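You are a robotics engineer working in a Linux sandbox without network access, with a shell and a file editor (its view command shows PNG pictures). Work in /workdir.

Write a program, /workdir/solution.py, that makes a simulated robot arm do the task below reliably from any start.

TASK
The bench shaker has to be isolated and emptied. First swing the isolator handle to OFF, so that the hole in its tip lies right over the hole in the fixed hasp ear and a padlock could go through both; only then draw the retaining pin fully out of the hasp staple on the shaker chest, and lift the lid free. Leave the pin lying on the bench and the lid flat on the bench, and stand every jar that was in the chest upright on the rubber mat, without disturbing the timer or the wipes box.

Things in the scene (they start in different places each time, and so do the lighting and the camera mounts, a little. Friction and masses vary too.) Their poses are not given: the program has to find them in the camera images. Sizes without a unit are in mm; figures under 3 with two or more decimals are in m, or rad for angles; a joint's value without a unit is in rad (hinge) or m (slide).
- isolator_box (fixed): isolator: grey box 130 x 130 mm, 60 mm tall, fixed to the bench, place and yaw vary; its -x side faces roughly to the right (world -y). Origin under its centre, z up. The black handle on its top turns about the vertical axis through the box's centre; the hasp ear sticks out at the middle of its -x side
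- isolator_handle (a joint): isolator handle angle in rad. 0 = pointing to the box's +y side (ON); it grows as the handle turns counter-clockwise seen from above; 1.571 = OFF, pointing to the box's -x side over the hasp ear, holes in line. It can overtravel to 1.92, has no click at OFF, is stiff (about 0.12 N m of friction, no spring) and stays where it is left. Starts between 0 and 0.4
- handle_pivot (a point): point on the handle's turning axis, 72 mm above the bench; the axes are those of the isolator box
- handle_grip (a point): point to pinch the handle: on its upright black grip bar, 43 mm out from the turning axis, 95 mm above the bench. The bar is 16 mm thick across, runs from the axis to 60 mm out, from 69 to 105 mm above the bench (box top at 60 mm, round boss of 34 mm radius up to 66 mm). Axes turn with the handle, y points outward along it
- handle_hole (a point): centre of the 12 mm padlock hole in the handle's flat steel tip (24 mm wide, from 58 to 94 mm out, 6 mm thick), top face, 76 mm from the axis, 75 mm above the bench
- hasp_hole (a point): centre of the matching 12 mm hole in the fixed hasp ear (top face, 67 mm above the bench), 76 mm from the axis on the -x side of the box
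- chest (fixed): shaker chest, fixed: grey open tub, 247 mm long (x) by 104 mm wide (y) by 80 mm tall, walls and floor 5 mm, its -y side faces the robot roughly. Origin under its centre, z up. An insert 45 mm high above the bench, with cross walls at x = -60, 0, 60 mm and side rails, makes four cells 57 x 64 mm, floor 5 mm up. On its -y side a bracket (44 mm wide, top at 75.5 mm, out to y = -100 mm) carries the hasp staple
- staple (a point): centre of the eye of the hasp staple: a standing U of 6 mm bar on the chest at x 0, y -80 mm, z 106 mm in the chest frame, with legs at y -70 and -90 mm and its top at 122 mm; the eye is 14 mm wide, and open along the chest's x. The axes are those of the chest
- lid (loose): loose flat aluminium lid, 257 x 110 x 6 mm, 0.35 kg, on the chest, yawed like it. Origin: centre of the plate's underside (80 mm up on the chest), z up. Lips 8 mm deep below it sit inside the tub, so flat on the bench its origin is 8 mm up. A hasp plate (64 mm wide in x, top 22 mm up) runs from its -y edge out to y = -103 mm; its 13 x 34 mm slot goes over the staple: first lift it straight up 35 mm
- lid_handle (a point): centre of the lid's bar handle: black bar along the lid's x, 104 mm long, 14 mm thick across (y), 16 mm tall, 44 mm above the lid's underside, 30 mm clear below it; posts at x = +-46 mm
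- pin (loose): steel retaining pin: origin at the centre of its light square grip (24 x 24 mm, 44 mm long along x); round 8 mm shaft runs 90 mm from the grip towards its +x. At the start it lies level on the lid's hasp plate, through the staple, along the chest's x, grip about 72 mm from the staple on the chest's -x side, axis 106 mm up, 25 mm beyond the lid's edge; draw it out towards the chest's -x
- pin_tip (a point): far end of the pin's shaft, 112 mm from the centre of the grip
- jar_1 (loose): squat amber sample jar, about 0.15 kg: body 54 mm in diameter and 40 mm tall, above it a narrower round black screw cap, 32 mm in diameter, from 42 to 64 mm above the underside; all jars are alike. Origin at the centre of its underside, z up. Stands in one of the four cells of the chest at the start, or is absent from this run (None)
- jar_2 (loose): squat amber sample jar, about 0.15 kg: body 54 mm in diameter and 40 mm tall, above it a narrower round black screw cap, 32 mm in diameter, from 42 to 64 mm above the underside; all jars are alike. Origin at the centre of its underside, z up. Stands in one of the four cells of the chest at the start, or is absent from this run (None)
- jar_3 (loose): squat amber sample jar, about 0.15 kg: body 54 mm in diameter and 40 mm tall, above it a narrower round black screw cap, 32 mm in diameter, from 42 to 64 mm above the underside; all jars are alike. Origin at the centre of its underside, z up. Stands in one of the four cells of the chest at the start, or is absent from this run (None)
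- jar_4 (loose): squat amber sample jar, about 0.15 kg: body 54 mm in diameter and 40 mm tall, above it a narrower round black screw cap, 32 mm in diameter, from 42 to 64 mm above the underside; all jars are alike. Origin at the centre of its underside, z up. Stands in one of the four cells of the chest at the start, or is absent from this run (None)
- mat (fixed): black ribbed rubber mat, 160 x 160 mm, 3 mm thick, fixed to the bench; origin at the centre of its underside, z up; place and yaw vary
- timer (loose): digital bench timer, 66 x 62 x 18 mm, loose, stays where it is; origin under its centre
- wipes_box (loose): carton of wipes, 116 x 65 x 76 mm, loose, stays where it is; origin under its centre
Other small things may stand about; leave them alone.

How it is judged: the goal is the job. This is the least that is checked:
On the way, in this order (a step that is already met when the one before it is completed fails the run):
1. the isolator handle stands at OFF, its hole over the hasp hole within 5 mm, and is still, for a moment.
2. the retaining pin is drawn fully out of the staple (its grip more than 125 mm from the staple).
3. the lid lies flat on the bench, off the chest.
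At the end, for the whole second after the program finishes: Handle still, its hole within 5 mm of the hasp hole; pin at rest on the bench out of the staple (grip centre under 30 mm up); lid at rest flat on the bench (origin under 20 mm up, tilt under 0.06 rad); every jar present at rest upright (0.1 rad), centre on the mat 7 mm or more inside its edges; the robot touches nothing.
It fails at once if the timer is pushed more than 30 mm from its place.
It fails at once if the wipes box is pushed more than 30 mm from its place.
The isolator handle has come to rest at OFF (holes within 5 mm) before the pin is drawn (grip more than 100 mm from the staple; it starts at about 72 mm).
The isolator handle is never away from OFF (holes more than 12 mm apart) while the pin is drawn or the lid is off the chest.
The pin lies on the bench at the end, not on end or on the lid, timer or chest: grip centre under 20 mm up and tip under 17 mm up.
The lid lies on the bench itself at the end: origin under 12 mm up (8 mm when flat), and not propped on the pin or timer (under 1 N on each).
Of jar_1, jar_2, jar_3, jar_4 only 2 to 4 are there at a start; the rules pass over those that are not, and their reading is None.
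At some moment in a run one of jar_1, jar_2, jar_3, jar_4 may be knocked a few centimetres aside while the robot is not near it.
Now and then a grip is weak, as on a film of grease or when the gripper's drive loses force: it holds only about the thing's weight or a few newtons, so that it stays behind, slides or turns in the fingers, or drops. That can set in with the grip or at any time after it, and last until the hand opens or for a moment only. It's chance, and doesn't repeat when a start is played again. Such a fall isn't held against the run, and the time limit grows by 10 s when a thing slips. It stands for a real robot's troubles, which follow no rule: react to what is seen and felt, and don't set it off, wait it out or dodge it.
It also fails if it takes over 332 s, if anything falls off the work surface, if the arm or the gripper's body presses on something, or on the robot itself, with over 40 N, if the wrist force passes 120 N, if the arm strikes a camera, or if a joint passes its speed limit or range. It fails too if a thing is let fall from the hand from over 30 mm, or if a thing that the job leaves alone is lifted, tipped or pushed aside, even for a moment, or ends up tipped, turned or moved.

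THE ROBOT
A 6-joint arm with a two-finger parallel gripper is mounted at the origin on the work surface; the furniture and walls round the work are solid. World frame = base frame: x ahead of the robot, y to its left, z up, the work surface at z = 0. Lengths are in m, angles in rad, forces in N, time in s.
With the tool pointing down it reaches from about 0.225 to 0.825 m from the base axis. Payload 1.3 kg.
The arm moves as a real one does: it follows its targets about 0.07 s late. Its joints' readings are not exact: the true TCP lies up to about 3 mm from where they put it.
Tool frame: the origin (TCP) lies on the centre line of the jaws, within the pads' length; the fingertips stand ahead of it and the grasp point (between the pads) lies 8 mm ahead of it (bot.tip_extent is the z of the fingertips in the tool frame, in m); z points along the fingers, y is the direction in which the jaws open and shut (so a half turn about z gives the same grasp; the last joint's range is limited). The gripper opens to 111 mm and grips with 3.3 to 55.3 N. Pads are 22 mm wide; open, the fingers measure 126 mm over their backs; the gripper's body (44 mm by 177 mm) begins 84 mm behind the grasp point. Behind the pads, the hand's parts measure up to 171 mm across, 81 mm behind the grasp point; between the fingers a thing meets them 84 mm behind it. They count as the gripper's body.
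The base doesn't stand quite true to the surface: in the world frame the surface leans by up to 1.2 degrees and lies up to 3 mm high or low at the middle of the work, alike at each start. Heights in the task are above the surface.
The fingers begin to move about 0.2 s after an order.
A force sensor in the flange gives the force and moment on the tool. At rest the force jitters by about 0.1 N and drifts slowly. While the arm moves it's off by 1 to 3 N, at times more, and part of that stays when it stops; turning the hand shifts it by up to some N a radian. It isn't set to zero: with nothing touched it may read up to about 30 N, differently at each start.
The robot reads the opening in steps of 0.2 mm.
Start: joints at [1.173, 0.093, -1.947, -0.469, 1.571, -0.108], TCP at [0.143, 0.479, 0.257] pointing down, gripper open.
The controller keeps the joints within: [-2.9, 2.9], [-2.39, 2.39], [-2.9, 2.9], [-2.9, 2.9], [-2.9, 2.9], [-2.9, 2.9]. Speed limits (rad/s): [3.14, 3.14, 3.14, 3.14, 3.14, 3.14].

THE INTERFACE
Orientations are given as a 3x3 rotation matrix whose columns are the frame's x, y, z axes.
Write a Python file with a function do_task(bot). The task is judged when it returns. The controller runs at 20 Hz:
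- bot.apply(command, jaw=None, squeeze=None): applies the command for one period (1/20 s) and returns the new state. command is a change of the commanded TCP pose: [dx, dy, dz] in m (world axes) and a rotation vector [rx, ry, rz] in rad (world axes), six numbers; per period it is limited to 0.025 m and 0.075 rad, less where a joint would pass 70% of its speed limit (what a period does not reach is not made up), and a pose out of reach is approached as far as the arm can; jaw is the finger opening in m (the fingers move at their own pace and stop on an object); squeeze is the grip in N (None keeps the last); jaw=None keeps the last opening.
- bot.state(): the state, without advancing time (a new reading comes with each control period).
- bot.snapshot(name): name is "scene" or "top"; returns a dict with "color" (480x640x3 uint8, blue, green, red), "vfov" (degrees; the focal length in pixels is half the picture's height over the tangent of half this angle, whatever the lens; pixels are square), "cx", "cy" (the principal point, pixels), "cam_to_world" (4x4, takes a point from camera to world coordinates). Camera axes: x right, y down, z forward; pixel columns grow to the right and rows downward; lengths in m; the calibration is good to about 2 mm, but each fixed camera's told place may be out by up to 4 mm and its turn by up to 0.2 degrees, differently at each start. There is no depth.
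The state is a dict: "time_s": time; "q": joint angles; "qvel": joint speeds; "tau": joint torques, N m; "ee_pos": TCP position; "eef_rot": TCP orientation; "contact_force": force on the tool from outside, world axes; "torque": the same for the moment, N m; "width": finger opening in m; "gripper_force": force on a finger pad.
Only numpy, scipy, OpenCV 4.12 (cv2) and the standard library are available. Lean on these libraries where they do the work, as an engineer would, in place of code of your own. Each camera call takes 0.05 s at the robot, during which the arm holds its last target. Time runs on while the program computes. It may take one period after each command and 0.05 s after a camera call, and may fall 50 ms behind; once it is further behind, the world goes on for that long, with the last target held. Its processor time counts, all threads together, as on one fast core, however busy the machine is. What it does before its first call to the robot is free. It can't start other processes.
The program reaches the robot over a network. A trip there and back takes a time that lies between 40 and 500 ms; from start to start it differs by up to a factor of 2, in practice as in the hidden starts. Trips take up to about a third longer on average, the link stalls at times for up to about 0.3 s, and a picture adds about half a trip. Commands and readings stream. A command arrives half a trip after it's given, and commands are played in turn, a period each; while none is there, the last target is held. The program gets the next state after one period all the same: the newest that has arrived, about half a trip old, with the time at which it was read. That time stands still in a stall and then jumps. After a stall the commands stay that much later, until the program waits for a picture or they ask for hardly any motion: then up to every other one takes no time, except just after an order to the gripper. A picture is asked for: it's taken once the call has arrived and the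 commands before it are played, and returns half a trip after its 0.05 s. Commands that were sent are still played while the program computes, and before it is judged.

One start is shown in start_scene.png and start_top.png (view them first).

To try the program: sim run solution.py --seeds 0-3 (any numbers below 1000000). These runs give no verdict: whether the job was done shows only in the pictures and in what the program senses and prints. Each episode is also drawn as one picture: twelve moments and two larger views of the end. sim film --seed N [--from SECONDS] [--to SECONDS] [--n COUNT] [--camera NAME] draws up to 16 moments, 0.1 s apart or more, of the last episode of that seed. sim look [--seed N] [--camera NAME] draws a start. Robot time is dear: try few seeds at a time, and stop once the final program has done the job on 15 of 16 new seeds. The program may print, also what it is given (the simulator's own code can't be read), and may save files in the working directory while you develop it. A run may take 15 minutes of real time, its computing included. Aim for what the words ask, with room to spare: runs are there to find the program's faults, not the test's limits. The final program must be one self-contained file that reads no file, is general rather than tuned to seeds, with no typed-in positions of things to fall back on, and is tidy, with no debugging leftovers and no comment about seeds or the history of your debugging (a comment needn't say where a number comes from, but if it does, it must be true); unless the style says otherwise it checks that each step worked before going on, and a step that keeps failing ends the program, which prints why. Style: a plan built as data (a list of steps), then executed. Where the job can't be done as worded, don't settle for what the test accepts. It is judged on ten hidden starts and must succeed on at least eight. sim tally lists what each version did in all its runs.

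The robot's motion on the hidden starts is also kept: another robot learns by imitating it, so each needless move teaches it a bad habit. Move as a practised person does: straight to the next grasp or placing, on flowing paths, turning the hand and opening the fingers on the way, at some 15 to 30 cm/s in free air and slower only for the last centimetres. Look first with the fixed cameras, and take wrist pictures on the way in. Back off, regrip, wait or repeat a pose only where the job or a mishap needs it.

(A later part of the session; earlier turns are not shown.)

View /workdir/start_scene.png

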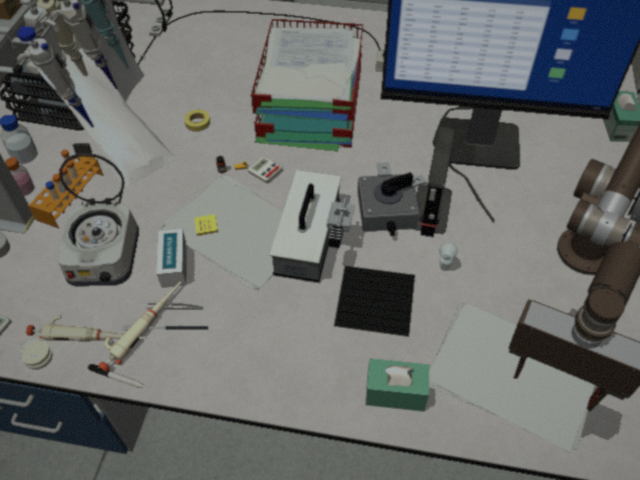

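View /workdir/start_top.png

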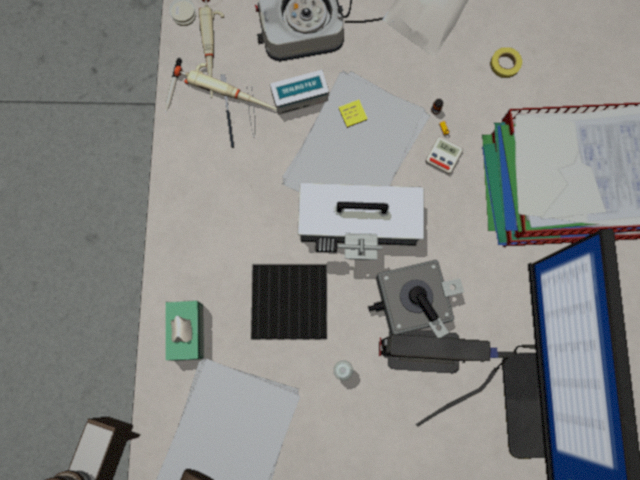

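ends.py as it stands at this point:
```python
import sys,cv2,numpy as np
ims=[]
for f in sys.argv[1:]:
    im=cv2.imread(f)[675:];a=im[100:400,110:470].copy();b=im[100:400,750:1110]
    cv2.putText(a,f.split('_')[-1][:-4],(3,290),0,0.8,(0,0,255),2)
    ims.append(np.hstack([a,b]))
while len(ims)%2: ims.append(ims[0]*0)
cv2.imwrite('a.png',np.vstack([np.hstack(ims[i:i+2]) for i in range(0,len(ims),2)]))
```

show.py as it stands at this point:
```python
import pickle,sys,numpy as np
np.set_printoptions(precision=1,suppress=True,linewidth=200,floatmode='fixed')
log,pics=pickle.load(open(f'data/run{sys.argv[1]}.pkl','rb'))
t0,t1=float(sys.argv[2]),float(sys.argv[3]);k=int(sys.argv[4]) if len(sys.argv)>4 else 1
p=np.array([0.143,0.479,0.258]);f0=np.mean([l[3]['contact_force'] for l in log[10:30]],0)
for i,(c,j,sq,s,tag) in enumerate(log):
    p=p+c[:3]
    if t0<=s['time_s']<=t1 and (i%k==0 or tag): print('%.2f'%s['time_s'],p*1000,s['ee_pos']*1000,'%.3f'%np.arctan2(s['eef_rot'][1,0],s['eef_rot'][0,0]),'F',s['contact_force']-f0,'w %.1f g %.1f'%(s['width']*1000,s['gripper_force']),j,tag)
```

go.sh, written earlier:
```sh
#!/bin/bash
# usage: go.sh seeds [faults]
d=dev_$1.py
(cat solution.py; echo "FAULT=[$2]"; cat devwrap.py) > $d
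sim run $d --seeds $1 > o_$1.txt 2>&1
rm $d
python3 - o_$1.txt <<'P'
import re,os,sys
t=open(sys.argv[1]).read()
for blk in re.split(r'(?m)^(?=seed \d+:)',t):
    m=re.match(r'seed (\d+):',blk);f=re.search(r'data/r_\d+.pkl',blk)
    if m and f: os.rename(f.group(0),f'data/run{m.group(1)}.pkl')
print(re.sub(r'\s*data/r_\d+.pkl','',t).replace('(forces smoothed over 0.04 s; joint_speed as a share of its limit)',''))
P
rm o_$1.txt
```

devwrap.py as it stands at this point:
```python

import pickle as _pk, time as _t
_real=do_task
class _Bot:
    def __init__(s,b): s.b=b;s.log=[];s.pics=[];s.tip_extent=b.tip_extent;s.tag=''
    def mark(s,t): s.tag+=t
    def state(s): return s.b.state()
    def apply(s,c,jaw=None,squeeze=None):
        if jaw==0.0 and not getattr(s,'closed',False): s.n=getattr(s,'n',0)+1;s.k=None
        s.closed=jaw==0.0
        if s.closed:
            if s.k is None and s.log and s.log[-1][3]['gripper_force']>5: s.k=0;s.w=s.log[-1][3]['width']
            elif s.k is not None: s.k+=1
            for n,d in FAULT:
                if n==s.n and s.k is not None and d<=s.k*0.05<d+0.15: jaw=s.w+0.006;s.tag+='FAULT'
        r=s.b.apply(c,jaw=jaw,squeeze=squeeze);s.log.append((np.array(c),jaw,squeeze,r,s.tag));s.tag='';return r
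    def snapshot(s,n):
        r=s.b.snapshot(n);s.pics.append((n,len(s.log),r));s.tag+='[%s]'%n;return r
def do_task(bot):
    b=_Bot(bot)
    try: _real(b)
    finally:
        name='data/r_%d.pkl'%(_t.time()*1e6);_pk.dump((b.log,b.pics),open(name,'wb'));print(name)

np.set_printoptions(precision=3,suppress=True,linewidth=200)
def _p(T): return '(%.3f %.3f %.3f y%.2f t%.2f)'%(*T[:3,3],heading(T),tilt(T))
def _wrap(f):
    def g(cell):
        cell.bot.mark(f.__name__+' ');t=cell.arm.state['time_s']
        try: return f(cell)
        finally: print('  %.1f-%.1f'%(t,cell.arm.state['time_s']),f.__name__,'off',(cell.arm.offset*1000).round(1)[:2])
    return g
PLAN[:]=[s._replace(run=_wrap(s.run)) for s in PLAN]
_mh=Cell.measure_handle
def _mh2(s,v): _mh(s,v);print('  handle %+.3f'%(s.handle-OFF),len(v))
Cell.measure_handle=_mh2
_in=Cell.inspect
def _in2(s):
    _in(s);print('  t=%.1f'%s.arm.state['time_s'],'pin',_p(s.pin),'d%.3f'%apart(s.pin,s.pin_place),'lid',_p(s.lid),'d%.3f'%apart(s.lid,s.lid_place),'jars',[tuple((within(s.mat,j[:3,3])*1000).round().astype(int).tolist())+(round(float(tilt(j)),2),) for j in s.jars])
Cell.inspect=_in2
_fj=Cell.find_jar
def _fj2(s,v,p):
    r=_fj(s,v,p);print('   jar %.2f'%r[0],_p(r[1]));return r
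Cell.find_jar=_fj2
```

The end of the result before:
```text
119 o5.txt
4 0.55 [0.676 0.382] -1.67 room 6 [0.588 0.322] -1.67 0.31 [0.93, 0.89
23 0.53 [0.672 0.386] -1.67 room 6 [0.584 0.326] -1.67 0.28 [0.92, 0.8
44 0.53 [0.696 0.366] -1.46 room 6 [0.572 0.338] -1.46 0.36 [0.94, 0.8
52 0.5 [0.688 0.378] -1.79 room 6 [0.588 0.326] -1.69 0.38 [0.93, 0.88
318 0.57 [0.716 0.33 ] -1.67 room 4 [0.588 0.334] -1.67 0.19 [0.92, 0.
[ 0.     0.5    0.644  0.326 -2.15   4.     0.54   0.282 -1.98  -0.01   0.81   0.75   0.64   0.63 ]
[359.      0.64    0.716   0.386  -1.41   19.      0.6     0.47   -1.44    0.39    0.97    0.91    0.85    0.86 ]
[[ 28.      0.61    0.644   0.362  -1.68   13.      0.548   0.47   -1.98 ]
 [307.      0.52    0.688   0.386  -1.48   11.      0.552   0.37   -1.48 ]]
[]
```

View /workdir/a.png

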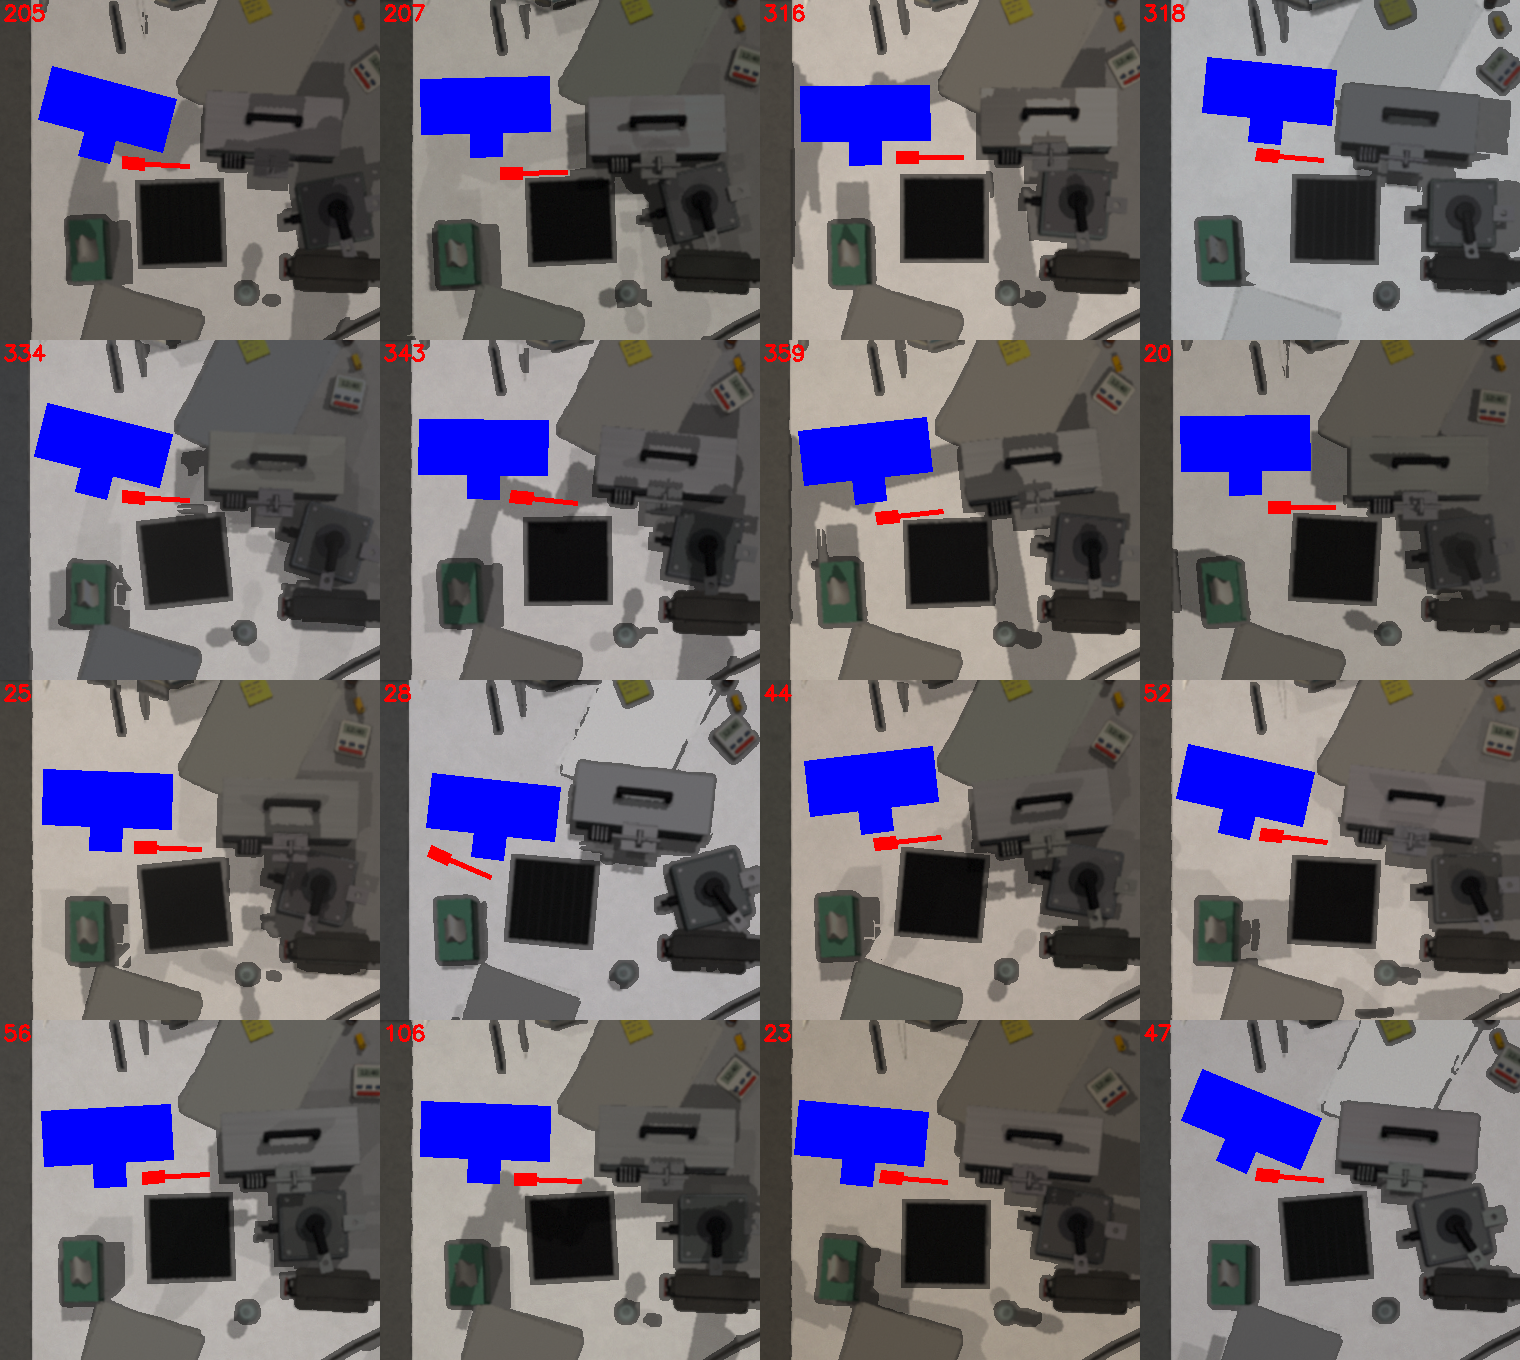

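```bash
cd /workdir && awk 'length>120{print FNR": "length}' solution.py; md5sum solution.py; (sim run solution.py --seeds 359; sim run solution.py --seeds 400-404) | sed 's/(forces smoothed.*limit)//' | tee o.txt; python3 ends.py $(grep -o '/workdir/pics/.*png' o.txt)
```

View /workdir/a.png

```text
8f64a1655be11796ded885f554c482d7  solution.py
seed 359: ran (42.84 s, 0.54 s of it while the program computed)
  peaks : {'wrist_N': 9.53, 'joint_speed': 0.37}
  printed:
    done
seed 359 drawn, picture: /workdir/pics/film_170_359.png
1 run
seed 400: ran (64.73 s, 0.62 s of it while the program computed)
  peaks : {'wrist_N': 44.87, 'joint_speed': 0.39}
  printed:
    the grip did not hold; gripping again
    the grip did not hold; gripping again
    the grip did not hold; gripping again
    the grip did not hold; gripping again
    the grip did not hold; gripping again
    stand a jar on the mat: the fingers closed to 27 mm, not 32 mm
    done
seed 401: ran (36.99 s, 0.59 s of it while the program computed)
  peaks : {'wrist_N': 10.86, 'joint_speed': 0.36}
  printed:
    done
seed 402: ran (42.02 s, 0.56 s of it while the program computed)
  peaks : {'wrist_N': 8.78, 'joint_speed': 0.35}
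  printed:
    done
seed 403: ran (42.42 s, 0.58 s of it while the program computed)
  peaks : {'wrist_N': 8.55, 'joint_speed': 0.37}
  printed:
    done
seed 404: ran (44.6 s, 0.58 s of it while the program computed)
  peaks : {'wrist_N': 8.5, 'joint_speed': 0.38}
  printed:
    done
seed 400 drawn, picture: /workdir/pics/film_175_400.png
seed 401 drawn, picture: /workdir/pics/film_175_401.png
seed 402 drawn, picture: /workdir/pics/film_175_402.png
seed 403 drawn, picture: /workdir/pics/film_175_403.png
seed 404 drawn, picture: /workdir/pics/film_175_404.png
5 run
```

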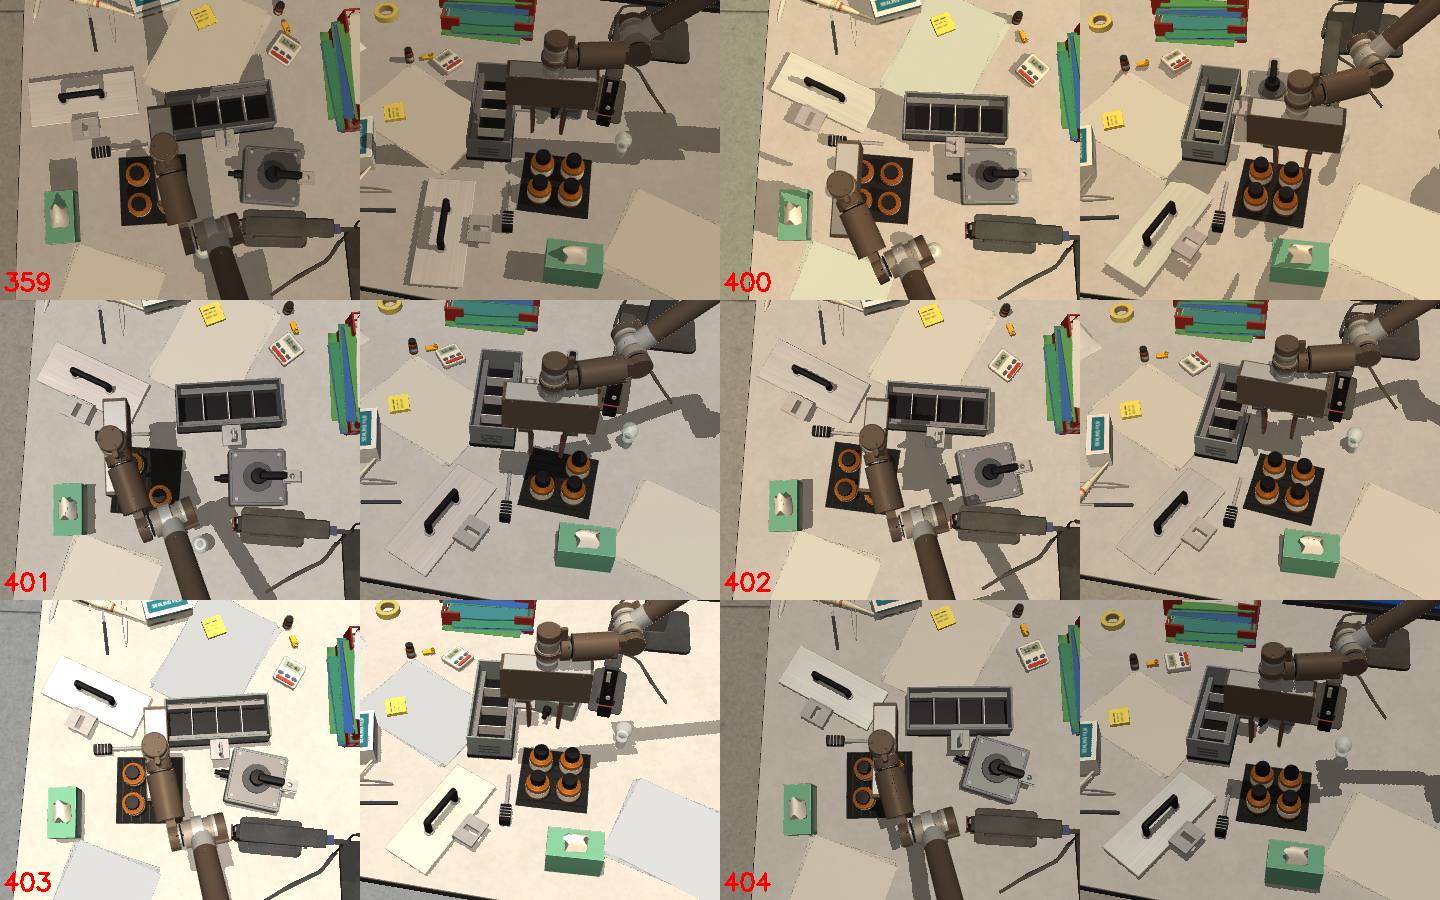

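```bash
cd /workdir && cp pics/film_175_400.png keep400.png; OMP_NUM_THREADS=1 ./go.sh 400
```

View /workdir/keep400.png

```text
seed 400: ran (42.02 s, 0.57 s of it while the program computed)
  peaks : {'wrist_N': 10.8, 'joint_speed': 0.38}
  printed:
      0.9-7.0 swing_handle off [-1.5  3.1]
      handle -0.014 1
      7.0-11.4 remove_pin off [-1.5  3.1]
      11.4-17.2 remove_lid off [-1.5  3.1]
      17.2-22.4 move_jar off [-1.5  3.1]
      22.4-27.6 move_jar off [-1.5  3.1]
      27.6-33.4 move_jar off [-1.5  3.1]
      33.4-39.4 move_jar off [-1.5  3.1]
      39.4-40.4 lift_clear off [-1.5  3.1]
    done
seed 400 drawn, picture: /workdir/pics/film_176_400.png
1 run
```

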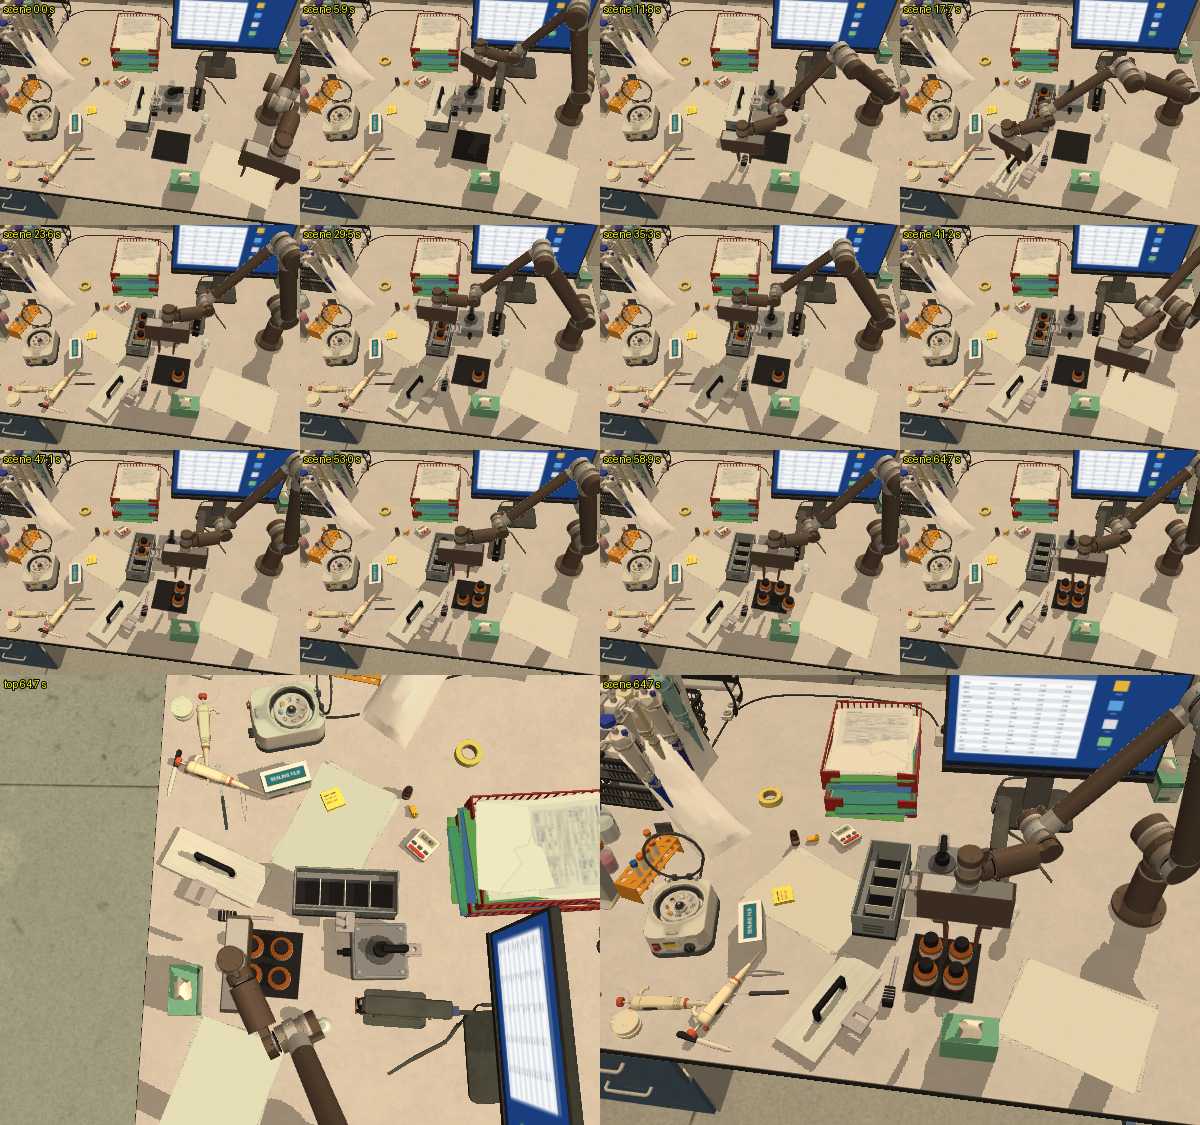

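```bash
cd /workdir && cp devwrap.py devwrap0.py && cat >> devwrap.py <<'E'
def cyc(cell):
    arm=cell.arm
    for k in range(18):
        grasp=cell.cap_grasp(0);reach(cell,grasp,0.054);arm.close(15);cell.look('top');t=arm.state['time_s']
        arm.confirm_grip(0.032);out=back(grasp,0.035)
        r=take_to(cell,[Via(out,NEAR,0.002),Via(back(grasp,.036),NEAR,0.0),Via(back(grasp,.01),NEAR,0.002),Via(grasp,TOUCH)],0.054,True)
        arm.hold(.2)
        if not r: print('   k',k,'t %.1f'%t)
    raise SystemExit
PLAN.insert(3,Step('cyc',lambda c:False,cyc,2))
E
sed -i 's/raise SystemExit/PLAN[3:]=[]/' devwrap.py; OMP_NUM_THREADS=1 ./go.sh 400; cp devwrap.py devwrap1.py; cp devwrap0.py devwrap.py
```

```text
seed 400: ran (66.64 s, 0.58 s of it while the program computed)
  peaks : {'wrist_N': 10.27, 'joint_speed': 0.36}
  printed:
      0.9-7.0 swing_handle off [-1.6  3.3]
      handle -0.004 1
      7.0-11.4 remove_pin off [-1.6  3.3]
      11.4-17.2 remove_lid off [-1.6  3.3]
    done
seed 400 drawn, picture: /workdir/pics/film_177_400.png
1 run
```

```bash
cd /workdir && python3 - <<'E'
s=open('devwrap1.py').read()
s=s.replace("""            for n,d in FAULT:
                if n==s.n and s.k is not None and d<=s.k*0.05<d+0.15: jaw=s.w+0.006;s.tag+='FAULT'""","""            for n,d,e in FAULT:
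                if n==s.n and s.k is not None and d<=s.k*0.05:
                    squeeze=3.3;s.tag+='W'
                    if s.k*0.05<d+e: jaw=s.w+0.001;s.tag+='FAULT'""").replace('range(18)','range(14)')
open('devwrap.py','w').write(s)
E
OMP_NUM_THREADS=1 ./go.sh 400 "(4,0,0),(6,0.1,0),(8,0,0.5),(10,0,0.8),(12,0.1,0.4),(14,0.1,1.0),(16,0.05,0.65)"; cp devwrap.py devwrap2.py; cp devwrap0.py devwrap.py
```

```text
seed 400: ran (60.43 s, 0.55 s of it while the program computed)
  peaks : {'wrist_N': 37.28, 'joint_speed': 0.36}
  printed:
      0.9-7.1 swing_handle off [-1.6  3.2]
      handle +0.011 1
      7.1-11.4 remove_pin off [-1.6  3.2]
      11.4-17.2 remove_lid off [-1.6  3.2]
    the grip did not hold; gripping again
       k 0 t 19.5
    the grip did not hold; gripping again
       k 2 t 25.2
    the grip did not hold; gripping again
       k 4 t 30.9
    the grip did not hold; gripping again
       k 6 t 36.8
    the grip did not hold; gripping again
       k 8 t 42.5
    the grip did not hold; gripping again
       k 10 t 48.3
    the grip did not hold; gripping again
       k 12 t 54.1
    done
seed 400 drawn, picture: /workdir/pics/film_178_400.png
1 run
```

```bash
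cd /workdir && python3 show.py 400 19.6 22.6 2; echo; python3 show.py 400 48.4 51.4 2; python3 - <<'E'
import pickle,glob,numpy as np
# natural force dips / slips in all stored logs
for f in sorted(glob.glob('data/run*.pkl')):
    log,_=pickle.load(open(f,'rb'));ev=[];held=False;n=0;bad=False
    for c,j,sq,s,tag in log:
        if j!=0.0 and 'FAULT' not in tag: held=False;bad=False;continue
        if 'FAULT' in tag or 'W' in tag: bad=True
        if not held and s['gripper_force']>.9*sq and s['width']>.01: held=True;n+=1;rep=False
        if held and not bad and not rep and s['gripper_force']<.75*sq: rep=True;ev.append((n,round(s['time_s'],1),round(s['gripper_force'],1),round(s['width']*1000)))
    print(f[8:-4],n,ev)
E
```

```text
19.74 [626.7 142.1  68.3] [627.2 144.2  70.0] 1.547 F [0.8 1.2 0.8] w 54.0 g 0.0 0.0 [top]
19.83 [626.7 142.1  68.3] [626.9 143.8  69.1] 1.546 F [0.8 1.8 0.5] w 46.4 g 0.0 0.0 
19.94 [626.7 142.1  68.3] [626.7 143.2  68.5] 1.544 F [0.5 0.8 1.3] w 31.6 g 15.0 0.0 
19.99 [626.7 142.1  68.9] [626.8 143.2  68.5] 1.544 F [-0.1  1.0  1.4] w 31.6 g 15.0 0.0 W
20.04 [626.7 142.0  70.5] [626.8 143.2  68.5] 1.544 F [-0.4  1.0  1.8] w 31.6 g 15.0 0.0 W
20.09 [626.7 142.0  73.9] [626.8 143.2  68.5] 1.544 F [-0.3  1.0  1.9] w 31.8 g 3.3 0.0 W
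20.14 [626.7 141.9  76.4] [626.8 143.2  68.5] 1.543 F [-0.2  1.0  1.8] w 31.8 g 3.3 0.0 W
20.19 [626.7 141.9  78.1] [626.8 143.2  68.5] 1.543 F [0.1 1.1 2.1] w 31.8 g 3.3 0.0 W
20.24 [626.7 141.9  79.0] [626.5 143.1  68.5] 1.543 F [2.1 2.2 1.9] w 31.8 g 3.3 0.0 W
20.29 [626.7 141.9  79.0] [624.8 142.4  68.7] 1.545 F [ 0.8  1.0 -1.0] w 31.8 g 3.3 0.0 W
20.34 [626.7 141.9  79.0] [624.3 141.6  69.3] 1.544 F [ 3.8  1.4 -2.2] w 32.0 g 3.3 0.0 W
20.39 [626.7 141.9  79.0] [624.0 140.3  70.6] 1.543 F [ 2.0  1.6 -2.0] w 32.2 g 3.3 0.0 W
20.43 [626.7 141.9  79.0] [624.0 140.4  71.5] 1.543 F [ 2.1  1.5 -1.7] w 32.2 g 3.3 0.0 W
20.48 [626.7 141.9  79.0] [624.0 140.3  72.4] 1.543 F [ 2.4  1.5 -1.7] w 32.2 g 3.3 0.0 W
20.53 [626.7 141.9  79.0] [623.9 140.4  73.0] 1.543 F [ 1.8  1.5 -1.6] w 32.2 g 3.3 0.0 W
20.59 [626.6 141.9  79.5] [624.0 140.6  73.8] 1.543 F [ 2.0  1.1 -1.9] w 32.2 g 3.3 0.0 W
20.64 [626.6 141.9  81.2] [624.0 140.8  74.4] 1.543 F [ 1.4  0.7 -1.8] w 32.2 g 3.3 0.0 W
20.68 [626.6 141.8  84.1] [624.1 141.0  74.9] 1.542 F [ 0.6  1.2 -1.8] w 32.0 g 3.3 0.0 W
20.74 [626.6 141.8  86.5] [624.2 141.3  75.7] 1.542 F [ 0.5  0.9 -2.1] w 32.0 g 3.3 0.0 W
20.79 [626.6 141.8  86.7] [624.3 141.7  77.1] 1.542 F [ 0.2  1.1 -2.5] w 32.0 g 3.3 0.0 W
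20.84 [626.6 141.8  84.8] [624.5 141.7  79.6] 1.542 F [ 0.5  0.4 -2.0] w 32.0 g 3.3 0.0 W
20.89 [626.6 141.8  82.4] [625.3 141.9  83.3] 1.542 F [-0.3  0.0 -1.0] w 32.0 g 3.3 0.0 W
20.94 [626.6 141.9  79.9] [626.7 142.1  86.4] 1.543 F [ 0.4  0.8 -0.2] w 32.0 g 3.3 0.0 W
20.98 [626.7 141.9  77.4] [627.3 142.1  87.1] 1.543 F [1.7 1.4 0.2] w 32.0 g 3.3 0.0 W
21.03 [626.7 142.0  74.9] [626.2 142.0  85.7] 1.542 F [-0.4  0.9 -2.2] w 32.0 g 3.3 0.0 W
21.09 [626.7 142.0  72.4] [627.8 142.3  86.2] 1.543 F [ 0.3  0.3 -2.0] w 32.0 g 3.3 0.0 W
21.13 [626.7 142.0  70.1] [629.8 142.3  86.8] 1.542 F [1.7 1.0 0.1] w 32.0 g 3.3 0.0 W
21.19 [626.7 142.1  68.8] [630.1 142.0  83.7] 1.542 F [ 1.7  0.5 -0.6] w 32.0 g 3.3 0.0 W
21.24 [626.7 142.1  68.3] [629.5 142.0  79.6] 1.542 F [ 1.0  0.4 -1.6] w 32.0 g 3.3 0.0 W
21.34 [626.7 142.1  68.3] [628.9 141.8  73.3] 1.542 F [ 1.6  0.5 -0.9] w 32.0 g 3.3 0.054 
21.44 [626.7 142.1  68.3] [627.8 141.8  69.8] 1.542 F [-0.0  0.8 -0.1] w 31.6 g 14.9 0.054 
21.53 [626.7 142.1  68.3] [628.1 142.2  69.9] 1.542 F [0.6 1.0 0.7] w 31.6 g 14.9 0.054 
21.64 [626.7 142.1  68.3] [628.2 142.3  70.0] 1.542 F [0.3 1.0 1.4] w 39.3 g 0.0 0.054 
21.74 [626.7 142.1  68.3] [627.8 142.1  69.4] 1.542 F [0.8 0.5 1.0] w 51.4 g 0.0 0.054 
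21.84 [626.7 142.1  68.3] [627.3 142.0  68.6] 1.542 F [0.5 1.1 0.9] w 53.7 g 0.0 0.054 
21.94 [626.7 142.0  70.5] [627.1 141.9  68.3] 1.542 F [0.3 0.9 0.9] w 54.0 g 0.0 0.054 
22.04 [626.7 141.9  78.8] [627.1 141.8  68.2] 1.542 F [0.5 1.2 1.1] w 54.0 g 0.0 0.054 
22.13 [626.6 141.8  85.8] [626.2 141.8  67.7] 1.542 F [0.8 1.5 0.6] w 54.0 g 0.0 0.054 
22.24 [626.6 141.8  83.7] [623.0 141.0  71.0] 1.542 F [-0.1  1.5 -0.6] w 54.0 g 0.0 0.054 
22.34 [626.7 142.0  74.6] [624.3 141.2  80.1] 1.542 F [-0.1  0.7  0.4] w 54.0 g 0.0 0.054 
22.44 [626.7 142.1  69.1] [624.3 141.1  80.0] 1.542 F [-0.8  0.5 -0.9] w 54.0 g 0.0 0.054 
22.54 [626.7 142.1  68.3] [628.5 141.8  78.8] 1.542 F [0.6 1.2 1.5] w 54.0 g 0.0 0.054 

48.58 [626.7 142.1  68.3] [627.8 141.7  69.9] 1.543 F [1.0 0.5 0.5] w 54.0 g 0.0 0.0 [top]
48.60 [626.7 142.1  68.3] [627.7 141.7  69.6] 1.543 F [0.7 0.9 0.7] w 52.9 g 0.0 0.0 
48.73 [626.7 142.1  68.3] [627.2 141.8  68.7] 1.543 F [0.4 1.1 0.6] w 36.8 g 0.0 0.0 
48.83 [626.7 142.1  68.9] [627.3 141.8  68.6] 1.542 F [0.6 0.6 2.6] w 31.6 g 15.0 0.0 
48.92 [626.7 142.0  73.9] [627.3 141.8  68.6] 1.542 F [0.7 0.9 1.8] w 31.6 g 15.0 0.032603 WFAULT
48.97 [626.7 141.9  79.0] [627.3 141.8  68.6] 1.542 F [0.8 0.9 2.0] w 31.6 g 15.0 0.032603 WFAULT
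49.02 [626.6 141.8  85.0] [627.3 141.8  68.6] 1.542 F [0.8 0.7 2.0] w 31.8 g 3.3 0.032603 WFAULT
49.08 [626.6 141.7  89.4] [626.9 141.7  68.6] 1.542 F [3.5 1.1 1.4] w 31.8 g 3.3 0.032603 WFAULT
49.12 [626.6 141.7  92.4] [624.3 141.1  69.1] 1.542 F [ 2.9  1.4 -3.2] w 32.0 g 3.2 0.032603 WFAULT
49.17 [626.5 141.6  93.9] [623.0 140.8  72.4] 1.542 F [ 4.0  1.5 -3.4] w 32.7 g 3.3 0.032603 WFAULT
49.23 [626.5 141.6  93.9] [622.2 140.4  77.5] 1.541 F [ 1.8  1.1 -1.6] w 33.1 g 3.2 0.032603 WFAULT
49.27 [626.5 141.6  93.9] [622.3 140.6  82.4] 1.541 F [-0.1  0.1 -1.8] w 33.1 g 3.2 0.032603 WFAULT
49.32 [626.5 141.6  93.9] [622.8 141.1  85.8] 1.542 F [ 0.9  1.4 -1.3] w 33.1 g 3.2 0.032603 WFAULT
49.38 [626.5 141.6  93.9] [623.7 141.9  88.8] 1.543 F [-0.1  0.5 -0.9] w 33.1 g 3.2 0.032603 WFAULT
49.41 [626.5 141.6  93.9] [624.0 141.8  89.5] 1.542 F [ 0.1  1.3 -1.2] w 33.1 g 3.2 0.032603 WFAULT
49.48 [626.5 141.6  93.9] [624.3 141.3  90.0] 1.542 F [ 0.2  0.2 -1.8] w 33.1 g 3.2 0.032603 WFAULT
49.52 [626.6 141.7  93.4] [624.5 141.6  90.4] 1.542 F [ 0.7  0.3 -2.2] w 33.1 g 3.2 0.032603 WFAULT
49.58 [626.6 141.7  91.8] [624.8 141.8  91.0] 1.542 F [ 0.5  0.3 -2.1] w 33.1 g 3.2 0.032603 WFAULT
49.62 [626.6 141.7  88.4] [625.2 141.7  91.6] 1.542 F [ 1.1  0.4 -1.6] w 33.1 g 3.2 0.032603 WFAULT
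49.67 [626.6 141.8  84.9] [625.5 141.6  91.9] 1.542 F [ 1.0  0.4 -1.4] w 33.1 g 3.2 0.032603 WFAULT
49.73 [626.6 141.8  82.3] [625.4 141.7  91.8] 1.542 F [ 0.8 -0.2 -1.5] w 33.1 g 3.2 0.032603 WFAULT
49.77 [626.6 141.9  79.8] [626.2 141.8  92.1] 1.542 F [-0.3  0.2 -2.4] w 32.9 g 3.1 0.032603 WFAULT
49.83 [626.7 141.9  77.3] [628.6 142.1  93.0] 1.543 F [1.0 0.0 0.2] w 32.9 g 1.4 0.032603 WFAULT
49.88 [626.7 142.0  74.8] [629.9 142.5  91.8] 1.543 F [0.7 1.3 1.5] w 32.7 g 0.0 0.032603 WFAULT
49.92 [626.7 142.0  72.3] [630.2 142.9  88.9] 1.543 F [0.6 0.8 0.6] w 32.7 g 0.0 0.0 W
49.97 [626.7 142.1  70.1] [630.7 143.0  86.6] 1.543 F [-1.9  0.0  6.9] w 32.5 g 3.5 0.0 W
50.02 [626.7 142.1  68.8] [632.3 143.0  85.5] 1.543 F [ 0.9 -0.3  4.2] w 32.5 g 1.9 0.0 W
50.07 [626.7 142.1  68.3] [632.9 143.0  84.0] 1.543 F [ 1.9 -0.1  3.7] w 32.5 g 0.1 0.0 W
50.12 [626.7 142.1  68.3] [630.2 142.4  76.7] 1.543 F [2.0 0.8 1.2] w 32.5 g 0.4 0.054 
50.23 [626.7 142.1  68.3] [626.6 142.2  68.5] 1.543 F [-3.2  0.5  7.3] w 31.6 g 15.0 0.054 
50.33 [626.7 142.1  68.3] [626.9 142.3  68.5] 1.542 F [-0.9  0.7  3.1] w 31.6 g 15.0 0.054 
50.42 [626.7 142.1  68.3] [627.1 142.3  68.4] 1.543 F [0.7 1.1 1.0] w 32.7 g 0.0 0.054 
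50.51 [626.7 142.1  68.3] [626.4 142.1  67.4] 1.542 F [0.5 1.0 0.2] w 42.6 g 0.0 0.054 
50.62 [626.7 142.1  68.3] [626.4 142.1  67.2] 1.542 F [0.4 0.7 0.6] w 52.9 g 0.0 0.054 
50.72 [626.7 142.1  68.3] [626.4 142.0  67.2] 1.542 F [0.5 0.9 0.7] w 53.9 g 0.0 0.054 
50.82 [626.7 142.0  70.5] [626.4 142.0  67.2] 1.542 F [0.5 0.7 0.2] w 54.0 g 0.0 0.054 
50.92 [626.7 141.9  78.8] [626.4 142.0  67.2] 1.542 F [0.3 0.9 0.3] w 54.0 g 0.0 0.054 
51.02 [626.6 141.8  85.8] [625.8 141.9  66.9] 1.542 F [1.4 1.0 0.3] w 54.0 g 0.0 0.054 
51.12 [626.6 141.8  83.7] [622.8 141.5  70.8] 1.542 F [ 0.6  0.8 -0.8] w 54.0 g 0.0 0.054 
51.22 [626.7 142.0  74.6] [624.1 141.7  79.6] 1.542 F [0.3 0.3 0.8] w 54.0 g 0.0 0.054 
51.33 [626.7 142.1  69.1] [624.3 141.7  80.1] 1.542 F [-0.2  0.7 -0.1] w 54.0 g 0.0 0.054 
0 6 []
1 5 []
10 7 []
101 8 [(6, 31.3, 7.4, 32)]
106 5 []
11 7 []
12 8 []
13 8 []
14 8 []
2 6 []
28 7 []
3 7 [(5, 29.3, 0.0, 21)]
4 7 []
400 17 []
5 3 []
6 6 []
7 8 []
8 5 []
9 10 []
f5 3 []
f6 3 []
f7 2 []
g6 7 [(4, 25.5, 15.9, 14), (6, 45.0, 18.2, 14)]
g7 5 []
g8 5 []
h10 6 []
h7 8 []
h9 5 []
i10 4 []
i11 5 []
i9 10 []
```

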